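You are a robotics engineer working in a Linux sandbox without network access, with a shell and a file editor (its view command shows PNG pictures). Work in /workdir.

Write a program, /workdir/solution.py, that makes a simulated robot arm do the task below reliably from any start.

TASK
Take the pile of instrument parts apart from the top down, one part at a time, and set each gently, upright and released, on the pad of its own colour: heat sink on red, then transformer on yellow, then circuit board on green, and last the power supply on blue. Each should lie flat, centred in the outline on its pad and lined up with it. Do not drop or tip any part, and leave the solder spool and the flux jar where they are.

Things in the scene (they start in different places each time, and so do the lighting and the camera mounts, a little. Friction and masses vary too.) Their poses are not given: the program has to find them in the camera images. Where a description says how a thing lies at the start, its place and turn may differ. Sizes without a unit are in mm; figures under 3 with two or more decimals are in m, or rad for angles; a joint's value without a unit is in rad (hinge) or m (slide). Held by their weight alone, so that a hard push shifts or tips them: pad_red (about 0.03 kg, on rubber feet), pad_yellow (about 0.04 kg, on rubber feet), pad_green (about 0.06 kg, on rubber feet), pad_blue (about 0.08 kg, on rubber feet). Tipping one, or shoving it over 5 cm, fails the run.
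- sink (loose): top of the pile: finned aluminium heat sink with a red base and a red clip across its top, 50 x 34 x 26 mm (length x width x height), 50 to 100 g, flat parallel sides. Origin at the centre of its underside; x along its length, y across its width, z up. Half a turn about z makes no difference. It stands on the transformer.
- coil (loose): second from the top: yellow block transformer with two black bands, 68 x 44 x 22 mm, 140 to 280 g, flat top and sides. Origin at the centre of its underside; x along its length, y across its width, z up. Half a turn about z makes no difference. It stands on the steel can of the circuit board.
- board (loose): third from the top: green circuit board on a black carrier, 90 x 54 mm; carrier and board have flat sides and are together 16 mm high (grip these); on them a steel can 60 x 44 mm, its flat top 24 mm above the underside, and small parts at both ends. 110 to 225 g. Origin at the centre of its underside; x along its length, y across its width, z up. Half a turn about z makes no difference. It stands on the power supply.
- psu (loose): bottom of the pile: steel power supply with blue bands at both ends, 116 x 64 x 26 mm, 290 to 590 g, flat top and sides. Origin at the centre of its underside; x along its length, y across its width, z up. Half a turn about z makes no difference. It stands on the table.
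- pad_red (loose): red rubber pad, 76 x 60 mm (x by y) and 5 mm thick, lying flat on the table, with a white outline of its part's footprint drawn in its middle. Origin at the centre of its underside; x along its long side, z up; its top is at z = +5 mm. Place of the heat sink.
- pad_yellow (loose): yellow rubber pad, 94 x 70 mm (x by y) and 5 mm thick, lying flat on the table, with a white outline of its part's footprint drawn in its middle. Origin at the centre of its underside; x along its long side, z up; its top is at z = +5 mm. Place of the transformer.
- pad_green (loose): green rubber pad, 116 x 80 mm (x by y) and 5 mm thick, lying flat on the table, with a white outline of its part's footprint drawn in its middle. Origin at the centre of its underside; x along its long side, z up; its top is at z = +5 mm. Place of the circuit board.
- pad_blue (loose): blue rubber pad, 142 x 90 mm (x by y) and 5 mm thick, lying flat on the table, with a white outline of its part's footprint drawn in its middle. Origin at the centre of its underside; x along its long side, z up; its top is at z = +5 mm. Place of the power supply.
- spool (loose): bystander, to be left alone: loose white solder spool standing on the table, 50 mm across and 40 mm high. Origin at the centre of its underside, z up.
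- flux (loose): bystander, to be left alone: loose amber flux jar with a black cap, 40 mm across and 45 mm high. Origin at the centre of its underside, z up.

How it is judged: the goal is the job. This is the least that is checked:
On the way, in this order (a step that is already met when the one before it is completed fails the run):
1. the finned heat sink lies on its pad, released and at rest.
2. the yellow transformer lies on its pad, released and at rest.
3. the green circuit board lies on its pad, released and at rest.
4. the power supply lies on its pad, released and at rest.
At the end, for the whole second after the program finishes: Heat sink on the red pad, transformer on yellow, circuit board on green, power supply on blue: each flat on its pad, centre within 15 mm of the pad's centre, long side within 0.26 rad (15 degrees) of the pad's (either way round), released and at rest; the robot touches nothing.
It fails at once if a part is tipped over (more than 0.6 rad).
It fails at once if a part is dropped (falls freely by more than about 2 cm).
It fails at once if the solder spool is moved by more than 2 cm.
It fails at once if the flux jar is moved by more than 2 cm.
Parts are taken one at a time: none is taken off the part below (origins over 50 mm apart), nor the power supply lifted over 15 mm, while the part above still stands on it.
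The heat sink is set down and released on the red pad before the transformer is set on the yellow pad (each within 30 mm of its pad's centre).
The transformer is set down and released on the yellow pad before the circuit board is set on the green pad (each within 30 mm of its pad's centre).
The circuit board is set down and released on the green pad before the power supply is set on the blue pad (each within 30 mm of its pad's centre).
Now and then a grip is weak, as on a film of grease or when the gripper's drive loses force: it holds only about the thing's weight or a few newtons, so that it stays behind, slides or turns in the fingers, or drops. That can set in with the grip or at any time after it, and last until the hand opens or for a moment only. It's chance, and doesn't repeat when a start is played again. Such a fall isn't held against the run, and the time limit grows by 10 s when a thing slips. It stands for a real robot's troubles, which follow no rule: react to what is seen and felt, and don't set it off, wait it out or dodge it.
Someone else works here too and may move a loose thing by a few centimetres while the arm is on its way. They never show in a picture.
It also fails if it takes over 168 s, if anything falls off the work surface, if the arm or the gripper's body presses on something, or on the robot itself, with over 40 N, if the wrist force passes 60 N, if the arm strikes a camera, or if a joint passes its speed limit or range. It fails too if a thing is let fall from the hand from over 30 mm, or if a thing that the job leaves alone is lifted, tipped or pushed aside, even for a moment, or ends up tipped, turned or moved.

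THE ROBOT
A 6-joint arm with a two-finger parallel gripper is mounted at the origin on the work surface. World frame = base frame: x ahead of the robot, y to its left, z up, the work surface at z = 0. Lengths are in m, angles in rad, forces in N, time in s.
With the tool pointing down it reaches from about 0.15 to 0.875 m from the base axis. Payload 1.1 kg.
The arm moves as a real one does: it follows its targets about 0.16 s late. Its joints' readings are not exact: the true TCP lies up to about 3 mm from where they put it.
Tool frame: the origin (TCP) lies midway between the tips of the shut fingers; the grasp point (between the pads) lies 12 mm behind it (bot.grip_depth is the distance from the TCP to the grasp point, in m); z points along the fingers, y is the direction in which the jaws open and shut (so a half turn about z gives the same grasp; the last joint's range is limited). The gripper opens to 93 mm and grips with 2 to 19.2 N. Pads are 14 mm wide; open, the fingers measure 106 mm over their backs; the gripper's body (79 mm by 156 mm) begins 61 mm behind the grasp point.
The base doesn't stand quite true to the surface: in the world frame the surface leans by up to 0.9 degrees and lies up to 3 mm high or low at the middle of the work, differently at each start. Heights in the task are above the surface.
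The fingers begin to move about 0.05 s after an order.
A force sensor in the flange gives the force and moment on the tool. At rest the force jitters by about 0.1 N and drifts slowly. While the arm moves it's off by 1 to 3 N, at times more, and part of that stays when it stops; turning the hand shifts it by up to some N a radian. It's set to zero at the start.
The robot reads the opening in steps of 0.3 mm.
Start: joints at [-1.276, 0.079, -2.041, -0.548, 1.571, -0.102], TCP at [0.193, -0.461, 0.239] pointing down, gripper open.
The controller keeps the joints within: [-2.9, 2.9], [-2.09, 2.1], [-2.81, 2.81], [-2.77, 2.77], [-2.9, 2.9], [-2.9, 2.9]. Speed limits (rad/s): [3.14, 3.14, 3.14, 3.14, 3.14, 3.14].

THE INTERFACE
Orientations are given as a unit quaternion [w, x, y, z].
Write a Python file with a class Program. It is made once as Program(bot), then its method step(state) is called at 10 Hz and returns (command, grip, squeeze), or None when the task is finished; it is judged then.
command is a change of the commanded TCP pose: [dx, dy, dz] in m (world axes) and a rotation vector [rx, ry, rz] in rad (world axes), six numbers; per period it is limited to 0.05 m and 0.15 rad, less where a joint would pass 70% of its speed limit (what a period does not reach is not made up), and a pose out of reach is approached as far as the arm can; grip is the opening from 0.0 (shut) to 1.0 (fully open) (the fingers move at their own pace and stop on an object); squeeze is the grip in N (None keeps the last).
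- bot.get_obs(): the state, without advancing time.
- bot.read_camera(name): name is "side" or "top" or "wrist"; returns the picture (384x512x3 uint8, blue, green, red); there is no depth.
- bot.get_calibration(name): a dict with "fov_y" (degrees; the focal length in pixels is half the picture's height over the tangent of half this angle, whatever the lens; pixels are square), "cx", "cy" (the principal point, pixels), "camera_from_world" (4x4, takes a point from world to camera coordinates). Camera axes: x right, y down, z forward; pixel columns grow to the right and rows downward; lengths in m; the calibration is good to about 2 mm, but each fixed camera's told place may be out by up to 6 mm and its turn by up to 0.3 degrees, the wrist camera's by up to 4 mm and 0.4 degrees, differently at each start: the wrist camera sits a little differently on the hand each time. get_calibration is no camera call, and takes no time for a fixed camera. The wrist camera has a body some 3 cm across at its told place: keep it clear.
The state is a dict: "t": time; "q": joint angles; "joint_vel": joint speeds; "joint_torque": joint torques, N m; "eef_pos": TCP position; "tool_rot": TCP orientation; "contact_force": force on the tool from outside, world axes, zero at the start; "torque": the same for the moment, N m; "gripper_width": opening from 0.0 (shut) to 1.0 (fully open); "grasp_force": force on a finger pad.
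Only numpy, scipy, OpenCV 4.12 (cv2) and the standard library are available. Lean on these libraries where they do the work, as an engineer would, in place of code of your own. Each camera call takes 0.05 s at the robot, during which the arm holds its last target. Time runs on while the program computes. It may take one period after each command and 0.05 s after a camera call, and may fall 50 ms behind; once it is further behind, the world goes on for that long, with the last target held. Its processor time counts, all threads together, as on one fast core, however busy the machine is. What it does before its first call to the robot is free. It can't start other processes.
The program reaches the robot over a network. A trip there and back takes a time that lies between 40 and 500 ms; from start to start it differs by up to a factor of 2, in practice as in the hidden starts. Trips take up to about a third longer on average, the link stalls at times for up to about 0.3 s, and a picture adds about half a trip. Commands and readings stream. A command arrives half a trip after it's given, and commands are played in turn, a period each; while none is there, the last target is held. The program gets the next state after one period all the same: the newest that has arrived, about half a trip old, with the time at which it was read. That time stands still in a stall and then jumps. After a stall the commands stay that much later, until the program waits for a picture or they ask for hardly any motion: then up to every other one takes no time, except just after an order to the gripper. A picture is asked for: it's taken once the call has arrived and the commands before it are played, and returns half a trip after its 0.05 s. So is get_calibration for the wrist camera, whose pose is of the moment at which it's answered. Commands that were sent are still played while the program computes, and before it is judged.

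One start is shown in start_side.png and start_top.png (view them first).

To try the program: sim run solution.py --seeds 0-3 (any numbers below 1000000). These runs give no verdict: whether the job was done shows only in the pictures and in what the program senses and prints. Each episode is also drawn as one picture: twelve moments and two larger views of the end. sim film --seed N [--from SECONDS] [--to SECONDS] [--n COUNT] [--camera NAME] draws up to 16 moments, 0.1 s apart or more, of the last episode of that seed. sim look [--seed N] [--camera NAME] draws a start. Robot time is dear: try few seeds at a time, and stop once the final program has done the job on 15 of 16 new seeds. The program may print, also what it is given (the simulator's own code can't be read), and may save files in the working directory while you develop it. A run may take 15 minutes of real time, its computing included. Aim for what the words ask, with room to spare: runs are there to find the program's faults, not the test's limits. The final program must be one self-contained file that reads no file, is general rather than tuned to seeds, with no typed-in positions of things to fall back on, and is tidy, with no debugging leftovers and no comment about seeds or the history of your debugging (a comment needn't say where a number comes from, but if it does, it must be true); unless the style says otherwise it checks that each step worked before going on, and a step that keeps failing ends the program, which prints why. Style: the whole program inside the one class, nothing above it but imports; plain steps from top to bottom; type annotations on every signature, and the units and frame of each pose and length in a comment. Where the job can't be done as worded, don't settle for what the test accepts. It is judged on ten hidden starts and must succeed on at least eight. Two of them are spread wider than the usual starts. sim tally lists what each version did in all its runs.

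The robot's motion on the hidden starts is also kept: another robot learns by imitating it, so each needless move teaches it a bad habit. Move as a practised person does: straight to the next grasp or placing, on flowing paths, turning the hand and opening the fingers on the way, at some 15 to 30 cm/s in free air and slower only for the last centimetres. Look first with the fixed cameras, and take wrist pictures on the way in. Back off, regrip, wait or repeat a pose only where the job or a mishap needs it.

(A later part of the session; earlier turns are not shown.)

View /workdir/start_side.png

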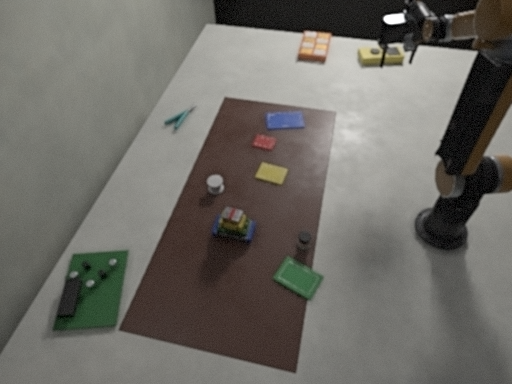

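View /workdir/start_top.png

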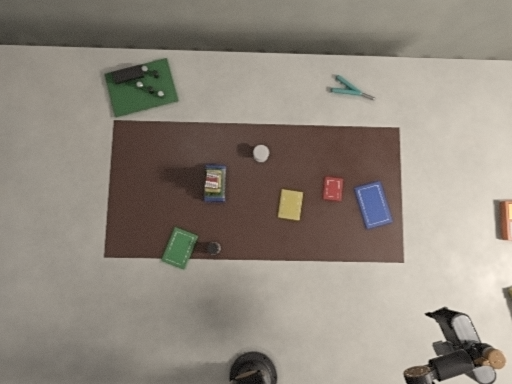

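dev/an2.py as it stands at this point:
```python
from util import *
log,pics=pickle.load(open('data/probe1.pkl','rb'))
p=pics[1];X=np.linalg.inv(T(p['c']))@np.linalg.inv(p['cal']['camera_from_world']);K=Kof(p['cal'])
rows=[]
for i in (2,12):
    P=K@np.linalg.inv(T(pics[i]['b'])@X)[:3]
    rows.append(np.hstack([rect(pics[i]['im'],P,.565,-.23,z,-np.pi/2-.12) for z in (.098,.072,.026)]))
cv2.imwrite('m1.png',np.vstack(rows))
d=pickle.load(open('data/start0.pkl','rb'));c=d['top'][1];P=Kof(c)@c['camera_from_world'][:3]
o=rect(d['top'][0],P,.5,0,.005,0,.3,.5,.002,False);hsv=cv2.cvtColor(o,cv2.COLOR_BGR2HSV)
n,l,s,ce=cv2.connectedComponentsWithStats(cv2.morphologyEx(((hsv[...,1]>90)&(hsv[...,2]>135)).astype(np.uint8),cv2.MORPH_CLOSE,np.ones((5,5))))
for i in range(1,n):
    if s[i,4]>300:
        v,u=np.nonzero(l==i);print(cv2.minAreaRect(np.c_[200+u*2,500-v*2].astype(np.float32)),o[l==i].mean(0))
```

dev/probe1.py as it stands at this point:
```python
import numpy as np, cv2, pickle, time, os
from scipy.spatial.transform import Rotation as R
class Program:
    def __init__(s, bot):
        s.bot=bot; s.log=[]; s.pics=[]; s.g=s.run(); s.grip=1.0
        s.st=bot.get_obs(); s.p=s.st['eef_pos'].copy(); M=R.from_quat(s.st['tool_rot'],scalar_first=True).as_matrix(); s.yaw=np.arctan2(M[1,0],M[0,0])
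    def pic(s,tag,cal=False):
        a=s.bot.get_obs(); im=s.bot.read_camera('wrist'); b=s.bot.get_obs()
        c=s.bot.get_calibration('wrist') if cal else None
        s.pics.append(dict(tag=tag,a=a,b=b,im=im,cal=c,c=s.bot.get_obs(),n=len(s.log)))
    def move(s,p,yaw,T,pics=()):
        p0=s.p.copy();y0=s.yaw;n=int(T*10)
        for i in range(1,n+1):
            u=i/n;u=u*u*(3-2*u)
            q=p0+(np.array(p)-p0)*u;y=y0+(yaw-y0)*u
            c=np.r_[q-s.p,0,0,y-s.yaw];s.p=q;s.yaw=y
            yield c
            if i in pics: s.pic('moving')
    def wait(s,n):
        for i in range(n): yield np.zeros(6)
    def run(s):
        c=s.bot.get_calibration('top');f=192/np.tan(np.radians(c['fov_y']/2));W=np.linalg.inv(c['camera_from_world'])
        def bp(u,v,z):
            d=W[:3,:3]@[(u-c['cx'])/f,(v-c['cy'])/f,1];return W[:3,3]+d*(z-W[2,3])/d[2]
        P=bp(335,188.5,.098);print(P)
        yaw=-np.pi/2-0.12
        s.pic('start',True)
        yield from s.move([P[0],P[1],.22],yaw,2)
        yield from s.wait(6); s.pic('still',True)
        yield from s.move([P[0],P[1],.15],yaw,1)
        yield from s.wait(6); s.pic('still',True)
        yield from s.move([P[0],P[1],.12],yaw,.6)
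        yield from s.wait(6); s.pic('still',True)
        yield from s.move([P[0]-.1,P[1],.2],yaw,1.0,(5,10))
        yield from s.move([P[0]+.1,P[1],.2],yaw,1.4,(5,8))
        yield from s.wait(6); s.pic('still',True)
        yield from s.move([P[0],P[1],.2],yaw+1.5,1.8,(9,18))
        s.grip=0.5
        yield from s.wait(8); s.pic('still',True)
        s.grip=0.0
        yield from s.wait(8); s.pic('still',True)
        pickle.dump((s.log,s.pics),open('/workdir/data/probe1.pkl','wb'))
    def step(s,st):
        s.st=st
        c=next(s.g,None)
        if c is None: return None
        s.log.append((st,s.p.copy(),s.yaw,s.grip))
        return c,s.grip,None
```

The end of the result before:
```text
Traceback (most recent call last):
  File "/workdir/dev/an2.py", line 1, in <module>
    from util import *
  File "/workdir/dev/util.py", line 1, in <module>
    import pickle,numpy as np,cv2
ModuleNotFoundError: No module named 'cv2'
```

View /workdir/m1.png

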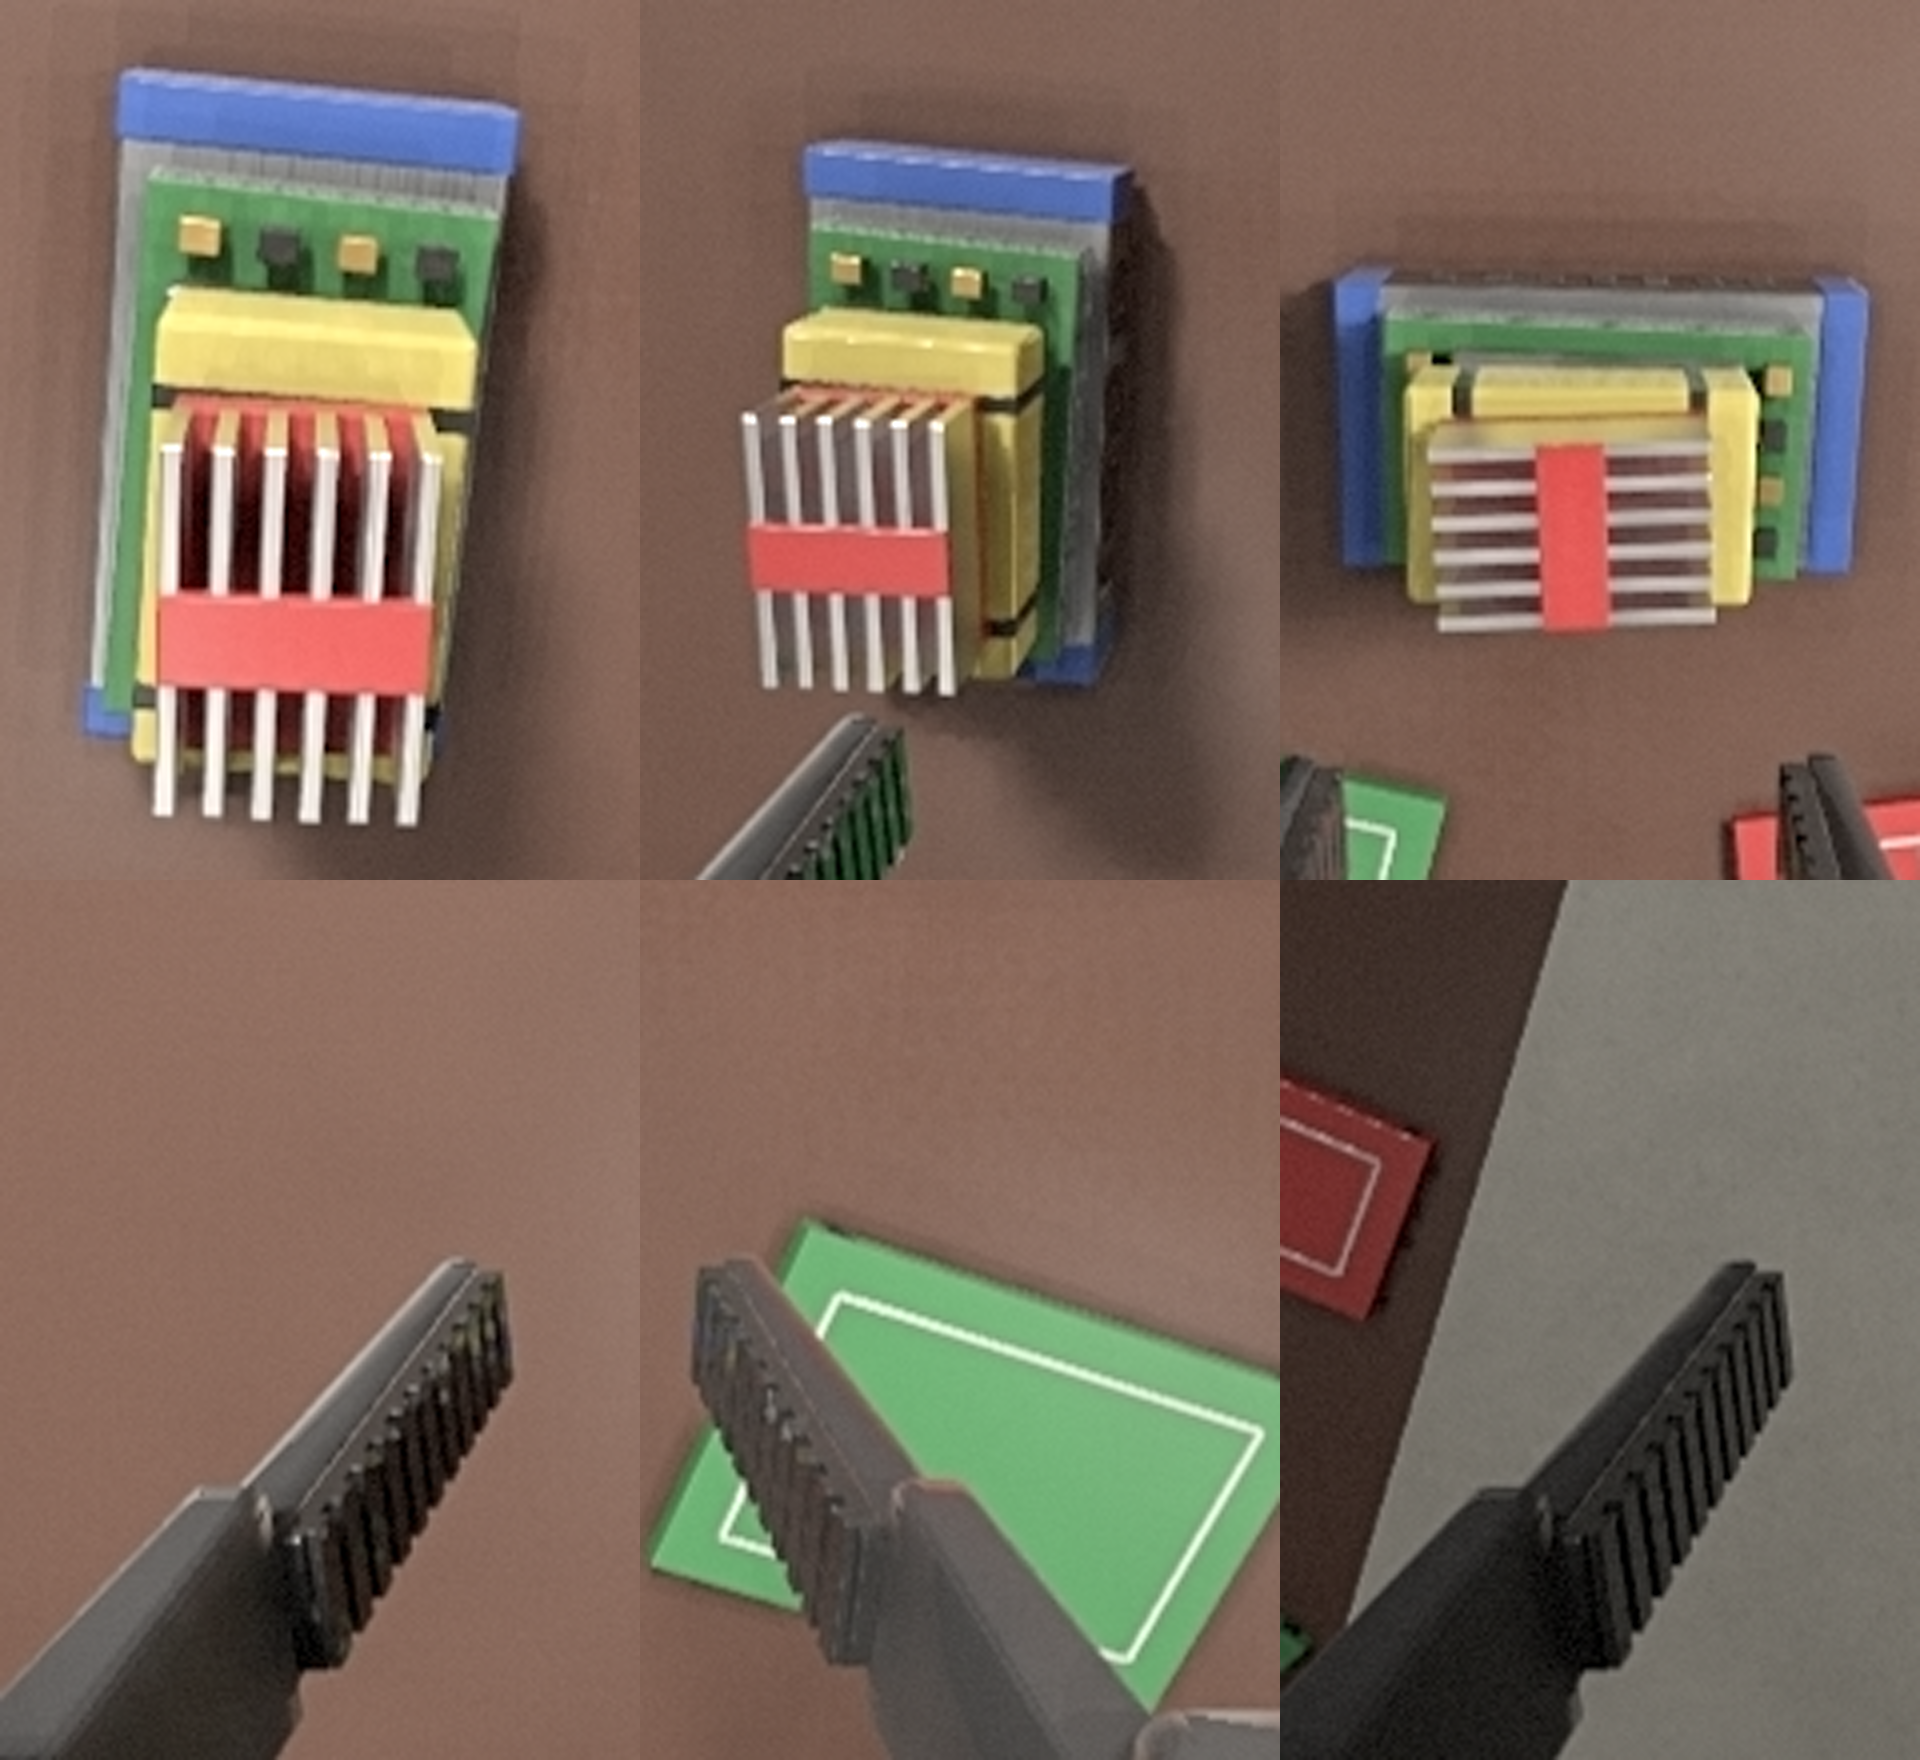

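```bash
cd /workdir; python3 dev/an2.py
```

View /workdir/m1.png

```text
((629.2823486328125, 286.7294006347656), (116.92552947998047, 63.77756118774414), 12.528807640075684) [146.0759  98.9641  85.7745]
((389.7188720703125, 243.90037536621094), (72.6597900390625, 90.19835662841797), 72.6459732055664) [111.8435 169.3818 186.127 ]
((412.14166259765625, -276.87615966796875), (62.12874221801758, 77.29507446289062), 86.18592071533203) [ 93.6821  98.0675 182.2684]
```

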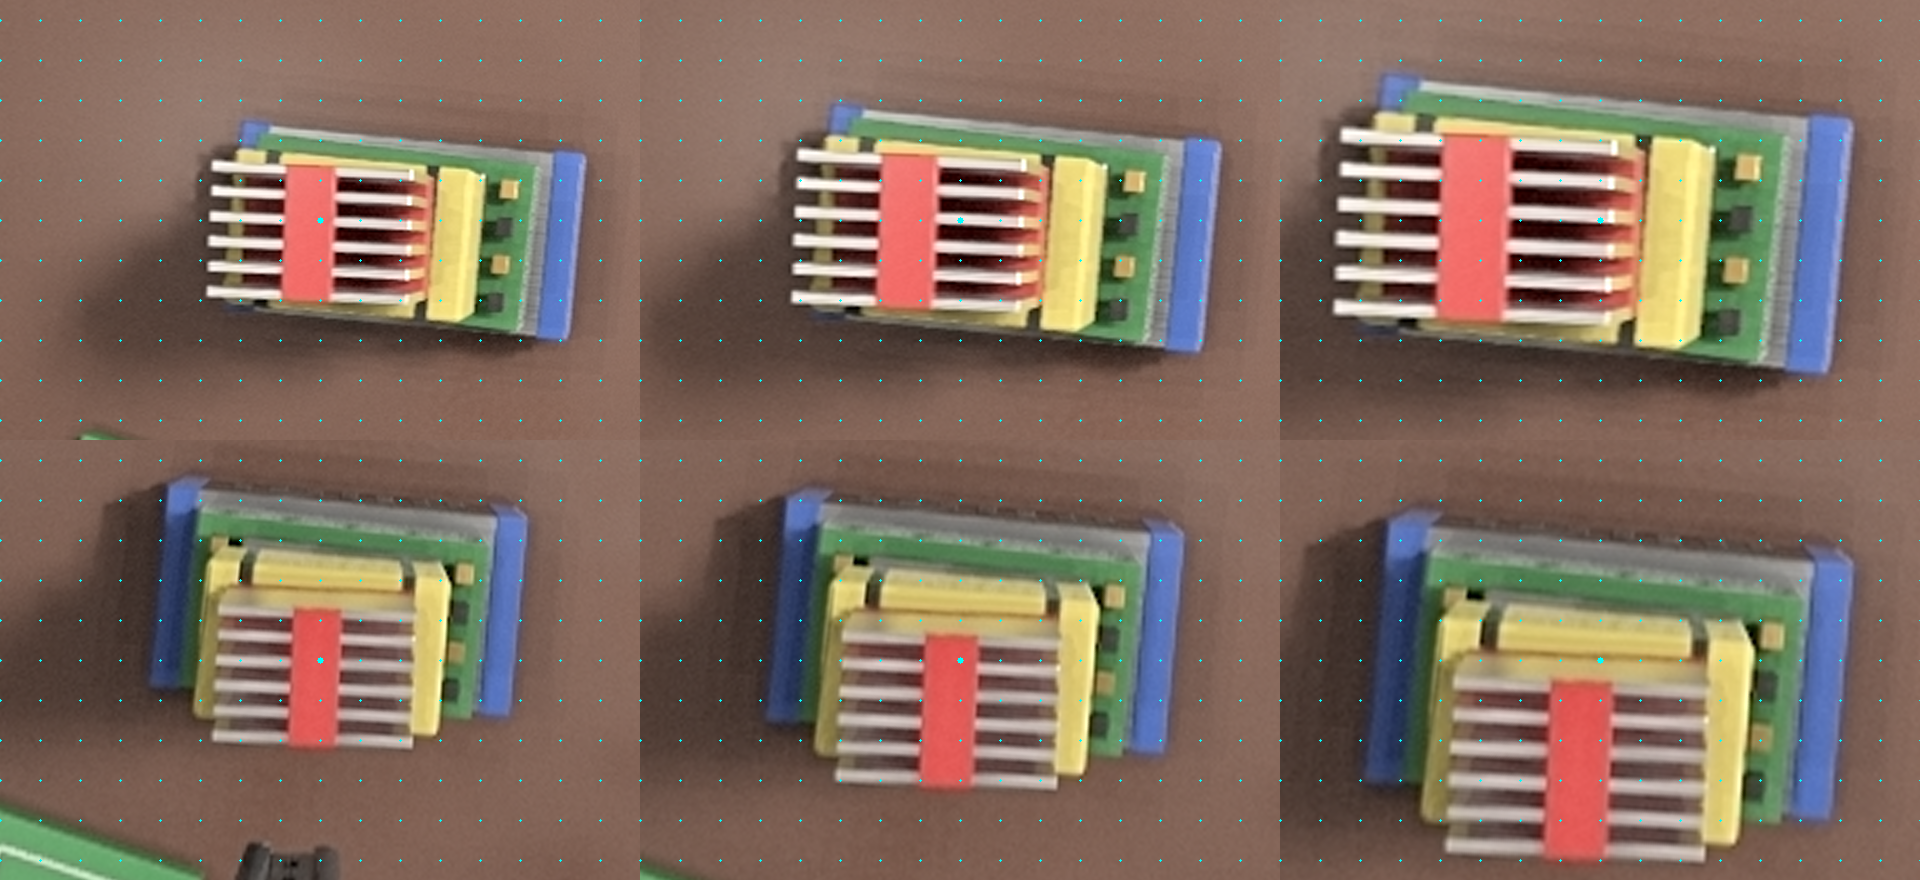

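```bash
cd /workdir; python3 - <<'E'
s=open('dev/probe1.py').read()
a=s.index("        P=bp(335");b=s.index("    def step")
s=s[:a]+'''        s.pic('start',True)
        y0=-np.pi/2-.12
        g=bp(294.6,233,.005);print(g)
        jobs=[(.5617,-.2270,y0-.04,.072,.008,(.411,-.271,-.073)),(.561,-.2295,y0-.07,.05,.007,(.392,.248,-.303)),(.5615,-.231,y0-.09,.026,.005,(.629,.287,0)),(.5618,-.2316,y0-.09,0,.008,(.629,.29,.218))]
        jobs[2]=jobs[2][:5]+((g[0],g[1]+.005,-.44),)
        for k,(x,y,yaw,z,h,(px,py,pw)) in enumerate(jobs):
            yield from s.move([x,y,z+.09],yaw,2.5)
            yield from s.wait(4); s.pic(f'over{k}')
            yield from s.move([x,y,z+h],yaw,1)
            yield from s.wait(4); s.pic(f'at{k}')
            s.grip=0.0
            yield from s.wait(7); s.pic(f'grip{k}')
            yield from s.move([x,y,.12],yaw,1)
            yield from s.wait(3); s.pic(f'lift{k}')
            yield from s.move([px,py,.09],pw,2.5)
            yield from s.wait(4); s.pic(f'pad{k}')
            yield from s.move([px,py,.05],pw,.6)
            yield from s.wait(4); s.pic(f'padlow{k}')
            yield from s.move([px,py,.005+h+.01],pw,.6)
            yield from s.wait(3)
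            f0=s.st['contact_force'][2]
            while s.st['contact_force'][2]-f0<4+k and s.p[2]>0:
                s.p=s.p-[0,0,.001]; yield np.array([0,0,-.001,0,0,0])
            yield from s.wait(4); s.pic(f'down{k}')
            s.grip=1.0
            yield from s.wait(4)
            yield from s.move([px,py,.13],pw,1)
            yield from s.wait(3); s.pic(f'left{k}')
            s.pics[-1]['top']=s.bot.read_camera('top');s.pics[-1]['side']=s.bot.read_camera('side')
        pickle.dump((s.log,s.pics),open('/workdir/data/probe2.pkl','wb'))
'''+s[b:].replace("s.grip,None","s.grip,19.2")
open('dev/probe2.py','w').write(s)
E
sim run dev/probe2.py --seeds 0; python3 -c "
import pickle,numpy as np,cv2
np.set_printoptions(precision=4,suppress=True,linewidth=200)
log,pics=pickle.load(open('data/probe2.pkl','rb'))
for i,p in enumerate(pics):
  if p['tag'][:4] in('down','grip') and p['tag'][4] in '03' or p['tag'][:4]=='down':
    print(p['tag'])
    for st,q,y,g in log[p['n']-(14 if p['tag'][0]=='d' else 8):p['n']+(5 if p['tag'][0]=='d' else 14)]: print('%.2f %.4f %.4f'%(st['t'],q[2],st['eef_pos'][2]),st['contact_force'].round(1),st['torque'].round(2),g,round(st['gripper_width']*93,1),round(st['grasp_force'],1))
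cv2.imwrite('m1.png',np.vstack([np.hstack([pics[1+i*8+j]['im'] for j in (0,3,4,7)]) for i in range(4)]))
"
```

View /workdir/m1.png

```text
seed 0: ran (64.11 s)
  peaks (forces smoothed over 0.04 s; joint_speed as a share of its limit): {'wrist_N': 18.68, 'joint_speed': 0.36}
  printed:
    [ 0.43577792 -0.11498563  0.005     ]
seed 0 drawn, picture: /workdir/pics/film_3_0.png
1 run
grip0
4.53 0.0800 0.0812 [ 5.2 -2.4 -0.2] [-0.08 -0.17 -0.  ] 1.0 93.1 0.0
4.63 0.0800 0.0812 [ 5.2 -2.4  0.1] [-0.09 -0.16  0.01] 0.0 93.1 0.0
4.88 0.0800 0.0811 [ 5.1 -2.8 -0. ] [-0.09 -0.16 -0.  ] 0.0 93.1 0.0
4.97 0.0800 0.0808 [ 5.  -2.6 -0.4] [-0.08 -0.15  0.  ] 0.0 79.0 0.0
5.07 0.0800 0.0808 [ 4.9 -2.6 -0.2] [-0.08 -0.16 -0.01] 0.0 53.6 0.0
5.17 0.0800 0.0808 [ 4.8 -2.8  0.3] [-0.09 -0.17 -0.01] 0.0 33.8 19.2
5.28 0.0800 0.0808 [ 4.9 -2.7  0.1] [-0.08 -0.18 -0.  ] 0.0 33.8 19.2
5.38 0.0800 0.0808 [ 4.9 -2.5  0.1] [-0.08 -0.17  0.  ] 0.0 33.8 19.2
5.47 0.0811 0.0808 [ 4.9 -2.6  0.1] [-0.07 -0.17 -0.  ] 0.0 33.8 19.2
5.72 0.0842 0.0808 [ 4.9 -2.4 -0.1] [-0.08 -0.18  0.01] 0.0 33.8 19.2
5.82 0.0886 0.0808 [ 5.2 -2.4  0.2] [-0.08 -0.17  0.  ] 0.0 33.8 19.2
5.90 0.0941 0.0808 [ 5.2 -3.3  0.3] [-0.12 -0.21 -0.  ] 0.0 33.8 19.2
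6.02 0.1000 0.0831 [ 5.  -2.1 -1. ] [-0.08 -0.16  0.01] 0.0 33.8 19.2
6.12 0.1059 0.0876 [ 5.  -2.2 -1.4] [-0.07 -0.16  0.  ] 0.0 33.8 19.2
6.22 0.1114 0.0936 [ 5.2 -3.7 -0.8] [-0.08 -0.17 -0.  ] 0.0 33.8 19.2
6.32 0.1158 0.0999 [ 4.6 -2.8 -0.5] [-0.07 -0.16  0.01] 0.0 33.8 19.2
6.41 0.1189 0.1055 [ 5.1 -2.6 -1. ] [-0.09 -0.17 -0.01] 0.0 33.8 19.2
6.52 0.1200 0.1115 [ 4.5 -3.  -1.3] [-0.08 -0.17  0.01] 0.0 33.8 19.2
6.61 0.1200 0.1157 [ 5.  -2.4 -1.1] [-0.08 -0.16  0.  ] 0.0 33.8 19.2
6.72 0.1200 0.1191 [ 5.3 -2.5 -0.8] [-0.07 -0.16  0.  ] 0.0 33.8 19.2
6.81 0.1200 0.1203 [ 5.  -2.6 -1.2] [-0.06 -0.15 -0.  ] 0.0 33.8 19.2
6.92 0.1199 0.1206 [ 4.7 -2.3 -1.2] [-0.07 -0.16 -0.  ] 0.0 33.8 19.2
down0
11.88 0.0230 0.0313 [-10.8  -4.5  -0.9] [-0.13  0.35  0.08] 0.0 33.8 19.2
11.98 0.0230 0.0263 [-10.4  -4.2  -0.7] [-0.13  0.37  0.08] 0.0 33.8 19.2
12.08 0.0230 0.0240 [-10.6  -4.   -0.7] [-0.12  0.36  0.09] 0.0 33.8 19.2
12.18 0.0220 0.0236 [-10.6  -3.8  -0.6] [-0.12  0.37  0.08] 0.0 33.8 19.2
12.28 0.0210 0.0237 [-10.7  -4.   -0.7] [-0.12  0.36  0.09] 0.0 33.8 19.2
12.38 0.0200 0.0236 [-10.9  -3.5  -0.4] [-0.12  0.37  0.09] 0.0 33.8 19.2
12.47 0.0190 0.0229 [-10.9  -3.6  -0.2] [-0.12  0.35  0.08] 0.0 33.8 19.2
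12.58 0.0180 0.0219 [-10.3  -3.6  -0.6] [-0.12  0.35  0.07] 0.0 33.8 19.2
12.68 0.0170 0.0210 [-11.   -3.7   0.3] [-0.09  0.38  0.1 ] 0.0 33.8 19.2
12.78 0.0160 0.0206 [-11.4  -3.2   3.4] [-0.02  0.41  0.09] 0.0 33.8 19.2
12.88 0.0160 0.0203 [-12.1  -3.3   7.4] [0.04 0.46 0.1 ] 0.0 33.8 19.2
12.98 0.0160 0.0199 [-12.6  -3.9   9.3] [0.01 0.5  0.1 ] 0.0 33.8 19.2
13.08 0.0160 0.0195 [-12.1  -3.3  11.5] [0.12 0.51 0.1 ] 0.0 33.8 19.2
13.18 0.0160 0.0195 [-12.5  -3.2  11.2] [0.13 0.5  0.1 ] 0.0 33.8 19.2
13.28 0.0160 0.0195 [-12.5  -3.4  11.3] [0.15 0.49 0.1 ] 1.0 33.8 19.2
13.53 0.0160 0.0195 [-12.5  -3.1  11.3] [0.17 0.53 0.1 ] 1.0 33.8 19.2
13.63 0.0160 0.0176 [-10.7  -4.5  -0.2] [-0.16  0.35  0.08] 1.0 52.0 0.0
13.72 0.0160 0.0170 [-10.9  -4.3  -0.1] [-0.13  0.35  0.09] 1.0 77.9 0.0
13.83 0.0192 0.0167 [-10.8  -4.2  -0. ] [-0.13  0.35  0.08] 1.0 91.5 0.0
down1
27.47 0.0220 0.0328 [-9.4 -1.6 -1.3] [-0.05  0.32  0.07] 0.0 43.8 19.1
27.58 0.0220 0.0261 [-9.  -1.7 -1.9] [-0.06  0.31  0.06] 0.0 43.8 19.1
27.68 0.0210 0.0231 [-9.2 -2.1 -2.8] [-0.06  0.31  0.06] 0.0 43.8 19.1
27.77 0.0200 0.0225 [-9.2 -2.2 -2.1] [-0.06  0.31  0.06] 0.0 43.8 19.1
27.88 0.0190 0.0226 [-9.3 -2.  -2. ] [-0.04  0.31  0.07] 0.0 43.8 19.1
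27.98 0.0180 0.0221 [-9.5 -2.3 -1.9] [-0.05  0.32  0.06] 0.0 43.8 19.1
28.08 0.0170 0.0211 [-8.7 -2.1 -1.8] [-0.06  0.3   0.06] 0.0 43.8 19.1
28.18 0.0160 0.0201 [-9.2 -2.1 -2.1] [-0.06  0.31  0.05] 0.0 43.8 19.1
28.28 0.0150 0.0190 [-9.5 -1.9 -1.7] [-0.06  0.31  0.07] 0.0 43.8 19.1
28.38 0.0140 0.0181 [-8.9 -2.2 -1.1] [-0.06  0.32  0.05] 0.0 43.8 19.1
28.42 0.0140 0.0179 [-10.6  -2.6   2.4] [-0.12  0.44  0.07] 0.0 43.8 19.1
28.42 0.0140 0.0179 [-10.6  -2.6   2.4] [-0.12  0.44  0.07] 0.0 43.8 19.1
28.68 0.0140 0.0176 [-12.5  -4.1  13.2] [-0.23  0.88  0.08] 0.0 43.8 19.1
28.78 0.0140 0.0176 [-12.7  -4.1  13.7] [-0.24  0.9   0.09] 0.0 43.8 19.1
28.88 0.0140 0.0176 [-12.7  -4.3  13.8] [-0.24  0.92  0.09] 1.0 43.8 19.1
29.18 0.0140 0.0176 [-13.2  -4.1  13.7] [-0.26  0.94  0.09] 1.0 43.8 19.1
29.28 0.0140 0.0161 [-9.3 -2.1 -0.8] [-0.05  0.32  0.06] 1.0 57.9 0.0
29.38 0.0140 0.0153 [-8.8 -2.2 -0.3] [-0.06  0.3   0.06] 1.0 84.4 0.0
29.48 0.0172 0.0151 [-8.6 -2.  -0.1] [-0.07  0.3   0.05] 1.0 92.0 0.0
down2
43.38 0.0170 0.0208 [-7.8 -1.  -2. ] [-0.02  0.27  0.05] 0.0 53.6 19.1
43.48 0.0160 0.0201 [-7.8 -1.  -1.7] [-0.02  0.26  0.05] 0.0 53.6 19.1
43.58 0.0150 0.0190 [-7.9 -1.1 -2.1] [-0.03  0.27  0.05] 0.0 53.6 19.2
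43.67 0.0140 0.0179 [-7.7 -1.1 -1.6] [-0.01  0.27  0.06] 0.0 53.6 19.2
43.77 0.0130 0.0169 [-7.8 -1.  -1.5] [-0.02  0.27  0.05] 0.0 53.6 19.1
43.87 0.0120 0.0160 [-8.  -1.5 -1.8] [-0.02  0.27  0.05] 0.0 53.6 19.2
43.88 0.0110 0.0160 [-7.6 -1.5 -2. ] [-0.02  0.26  0.05] 0.0 53.6 19.1
44.08 0.0100 0.0141 [-7.7 -1.6 -2. ] [-0.04  0.26  0.05] 0.0 53.6 19.1
44.17 0.0090 0.0137 [-7.5 -1.  -1.7] [-0.03  0.27  0.05] 0.0 53.6 19.1
44.27 0.0080 0.0131 [-9.2 -1.   1.8] [0.08 0.44 0.07] 0.0 53.6 19.1
44.38 0.0080 0.0130 [-10.7  -0.9   7.1] [0.25 0.62 0.08] 0.0 53.6 19.1
44.48 0.0080 0.0129 [-11.7  -0.1  12.1] [0.4  0.76 0.08] 0.0 53.6 19.1
44.57 0.0080 0.0128 [-12.7  -0.1  16.3] [0.51 0.89 0.09] 0.0 53.6 19.1
44.67 0.0080 0.0125 [-11.8  -0.6  16.8] [0.46 0.78 0.05] 0.0 53.6 19.2
44.77 0.0080 0.0124 [-12.9  -0.3  17.7] [0.49 0.9  0.06] 1.0 53.6 19.2
45.02 0.0080 0.0124 [-13.1  -0.3  17.9] [0.51 0.96 0.06] 1.0 53.6 19.2
45.12 0.0080 0.0102 [-7.9 -1.7 -0. ] [-0.05  0.27  0.05] 1.0 69.8 0.0
45.22 0.0080 0.0093 [-7.9 -1.4  0.1] [-0.04  0.26  0.05] 1.0 89.6 0.0
45.32 0.0114 0.0090 [-7.8 -1.  -0.4] [-0.03  0.27  0.05] 1.0 92.6 0.0
grip3
51.38 0.0080 0.0089 [ 6.1 -2.6 -0.1] [-0.08 -0.19  0.01] 1.0 93.1 0.0
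51.48 0.0080 0.0090 [ 5.9 -2.4 -0.1] [-0.08 -0.19 -0.  ] 0.0 93.1 0.0
51.77 0.0080 0.0091 [ 5.9 -2.9 -0.2] [-0.09 -0.19  0.01] 0.0 93.1 0.0
51.88 0.0080 0.0089 [ 5.6 -2.6 -0. ] [-0.09 -0.18  0.01] 0.0 76.9 0.0
51.97 0.0080 0.0089 [ 5.8 -2.8 -0.4] [-0.09 -0.17  0.  ] 0.0 63.9 19.2
52.07 0.0080 0.0089 [ 5.7 -2.3  0.5] [ 0.01 -0.05 -0.  ] 0.0 63.9 19.2
52.17 0.0080 0.0089 [ 5.5 -2.4  0.4] [ 0.02 -0.05  0.01] 0.0 63.9 19.2
52.27 0.0080 0.0089 [ 5.4 -2.5  0.3] [ 0.02 -0.04  0.01] 0.0 63.9 19.2
52.37 0.0111 0.0089 [ 5.4 -2.5  0.2] [ 0.02 -0.05  0.01] 0.0 63.9 19.2
52.60 0.0196 0.0089 [ 5.3 -2.5  0.1] [ 0.02 -0.04  0.01] 0.0 63.9 19.2
52.71 0.0322 0.0089 [ 6.7 -3.  -0.1] [-0.09 -0.25  0.  ] 0.0 63.9 19.2
52.81 0.0474 0.0099 [ 5.7 -2.8 -4.7] [-0.08 -0.17  0.  ] 0.0 63.9 19.2
52.91 0.0640 0.0174 [ 5.6 -3.6 -4.4] [-0.08 -0.18 -0.  ] 0.0 63.9 19.2
53.01 0.0806 0.0303 [ 5.1 -2.7 -3.9] [-0.07 -0.17  0.  ] 0.0 63.9 19.2
53.11 0.0958 0.0456 [ 5.  -2.8 -3.1] [-0.09 -0.19  0.  ] 0.0 63.9 19.2
53.21 0.1084 0.0613 [ 6.4 -3.3 -3.4] [-0.08 -0.18 -0.  ] 0.0 63.9 19.2
53.31 0.1169 0.0773 [ 5.1 -2.7 -3.5] [-0.07 -0.18  0.01] 0.0 63.9 19.2
53.41 0.1200 0.0928 [ 5.  -2.5 -2.8] [-0.09 -0.18  0.  ] 0.0 63.9 19.2
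53.51 0.1200 0.1058 [ 5.8 -3.4 -3.7] [-0.09 -0.21  0.  ] 0.0 63.9 19.2
53.61 0.1200 0.1150 [ 5.4 -2.7 -3.7] [-0.07 -0.18  0.01] 0.0 63.9 19.2
53.71 0.1200 0.1193 [ 5.3 -3.1 -3.9] [-0.1  -0.18 -0.01] 0.0 63.9 19.2
53.81 0.1199 0.1200 [ 5.1 -3.  -4.1] [-0.09 -0.18 -0.  ] 0.0 63.9 19.2
down3
59.06 0.0220 0.0236 [-12.2  -6.6  -3.4] [-0.19  0.42  0.11] 0.0 63.9 19.2
59.16 0.0210 0.0236 [-12.3  -6.6  -3.3] [-0.2   0.42  0.12] 0.0 63.9 19.2
59.25 0.0200 0.0237 [-12.2  -6.4  -3.3] [-0.19  0.41  0.1 ] 0.0 63.9 19.2
59.36 0.0190 0.0228 [-12.3  -6.3  -3.3] [-0.2   0.42  0.12] 0.0 63.9 19.2
59.46 0.0180 0.0217 [-12.   -6.4  -3.5] [-0.19  0.42  0.11] 0.0 63.9 19.2
59.56 0.0170 0.0208 [-12.4  -6.4  -3.4] [-0.2   0.41  0.12] 0.0 63.9 19.2
59.66 0.0160 0.0199 [-12.2  -5.9  -3.4] [-0.2   0.43  0.12] 0.0 63.9 19.2
59.76 0.0150 0.0193 [-12.1  -6.7  -2.2] [-0.16  0.4   0.12] 0.0 63.9 19.2
59.86 0.0140 0.0189 [-12.7  -6.7  -0.6] [-0.15  0.41  0.12] 0.0 63.9 19.2
59.96 0.0130 0.0188 [-13.1  -7.7   2.4] [-0.14  0.5   0.13] 0.0 63.9 19.2
60.06 0.0130 0.0187 [-13.9  -7.8   5.6] [-0.14  0.68  0.14] 0.0 63.9 19.2
60.16 0.0130 0.0186 [-13.9  -8.2   8. ] [-0.12  0.8   0.15] 0.0 63.9 19.2
60.26 0.0130 0.0186 [-14.9  -8.   10. ] [-0.1   0.88  0.16] 0.0 63.9 19.2
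60.36 0.0130 0.0186 [-14.9  -8.1   9.9] [-0.1   0.91  0.16] 0.0 63.9 19.2
60.45 0.0130 0.0186 [-15.4  -8.1   9.8] [-0.09  0.91  0.17] 1.0 63.9 19.2
60.70 0.0130 0.0186 [-15.   -8.2   9.8] [-0.1   0.92  0.17] 1.0 63.9 19.2
60.80 0.0130 0.0158 [-11.7  -6.7  -0.3] [-0.21  0.41  0.11] 1.0 79.8 0.0
60.89 0.0130 0.0143 [-12.   -6.7   0.2] [-0.22  0.42  0.11] 1.0 91.2 0.0
61.00 0.0163 0.0139 [-11.7  -7.    0.3] [-0.22  0.39  0.11] 1.0 92.8 0.0
```

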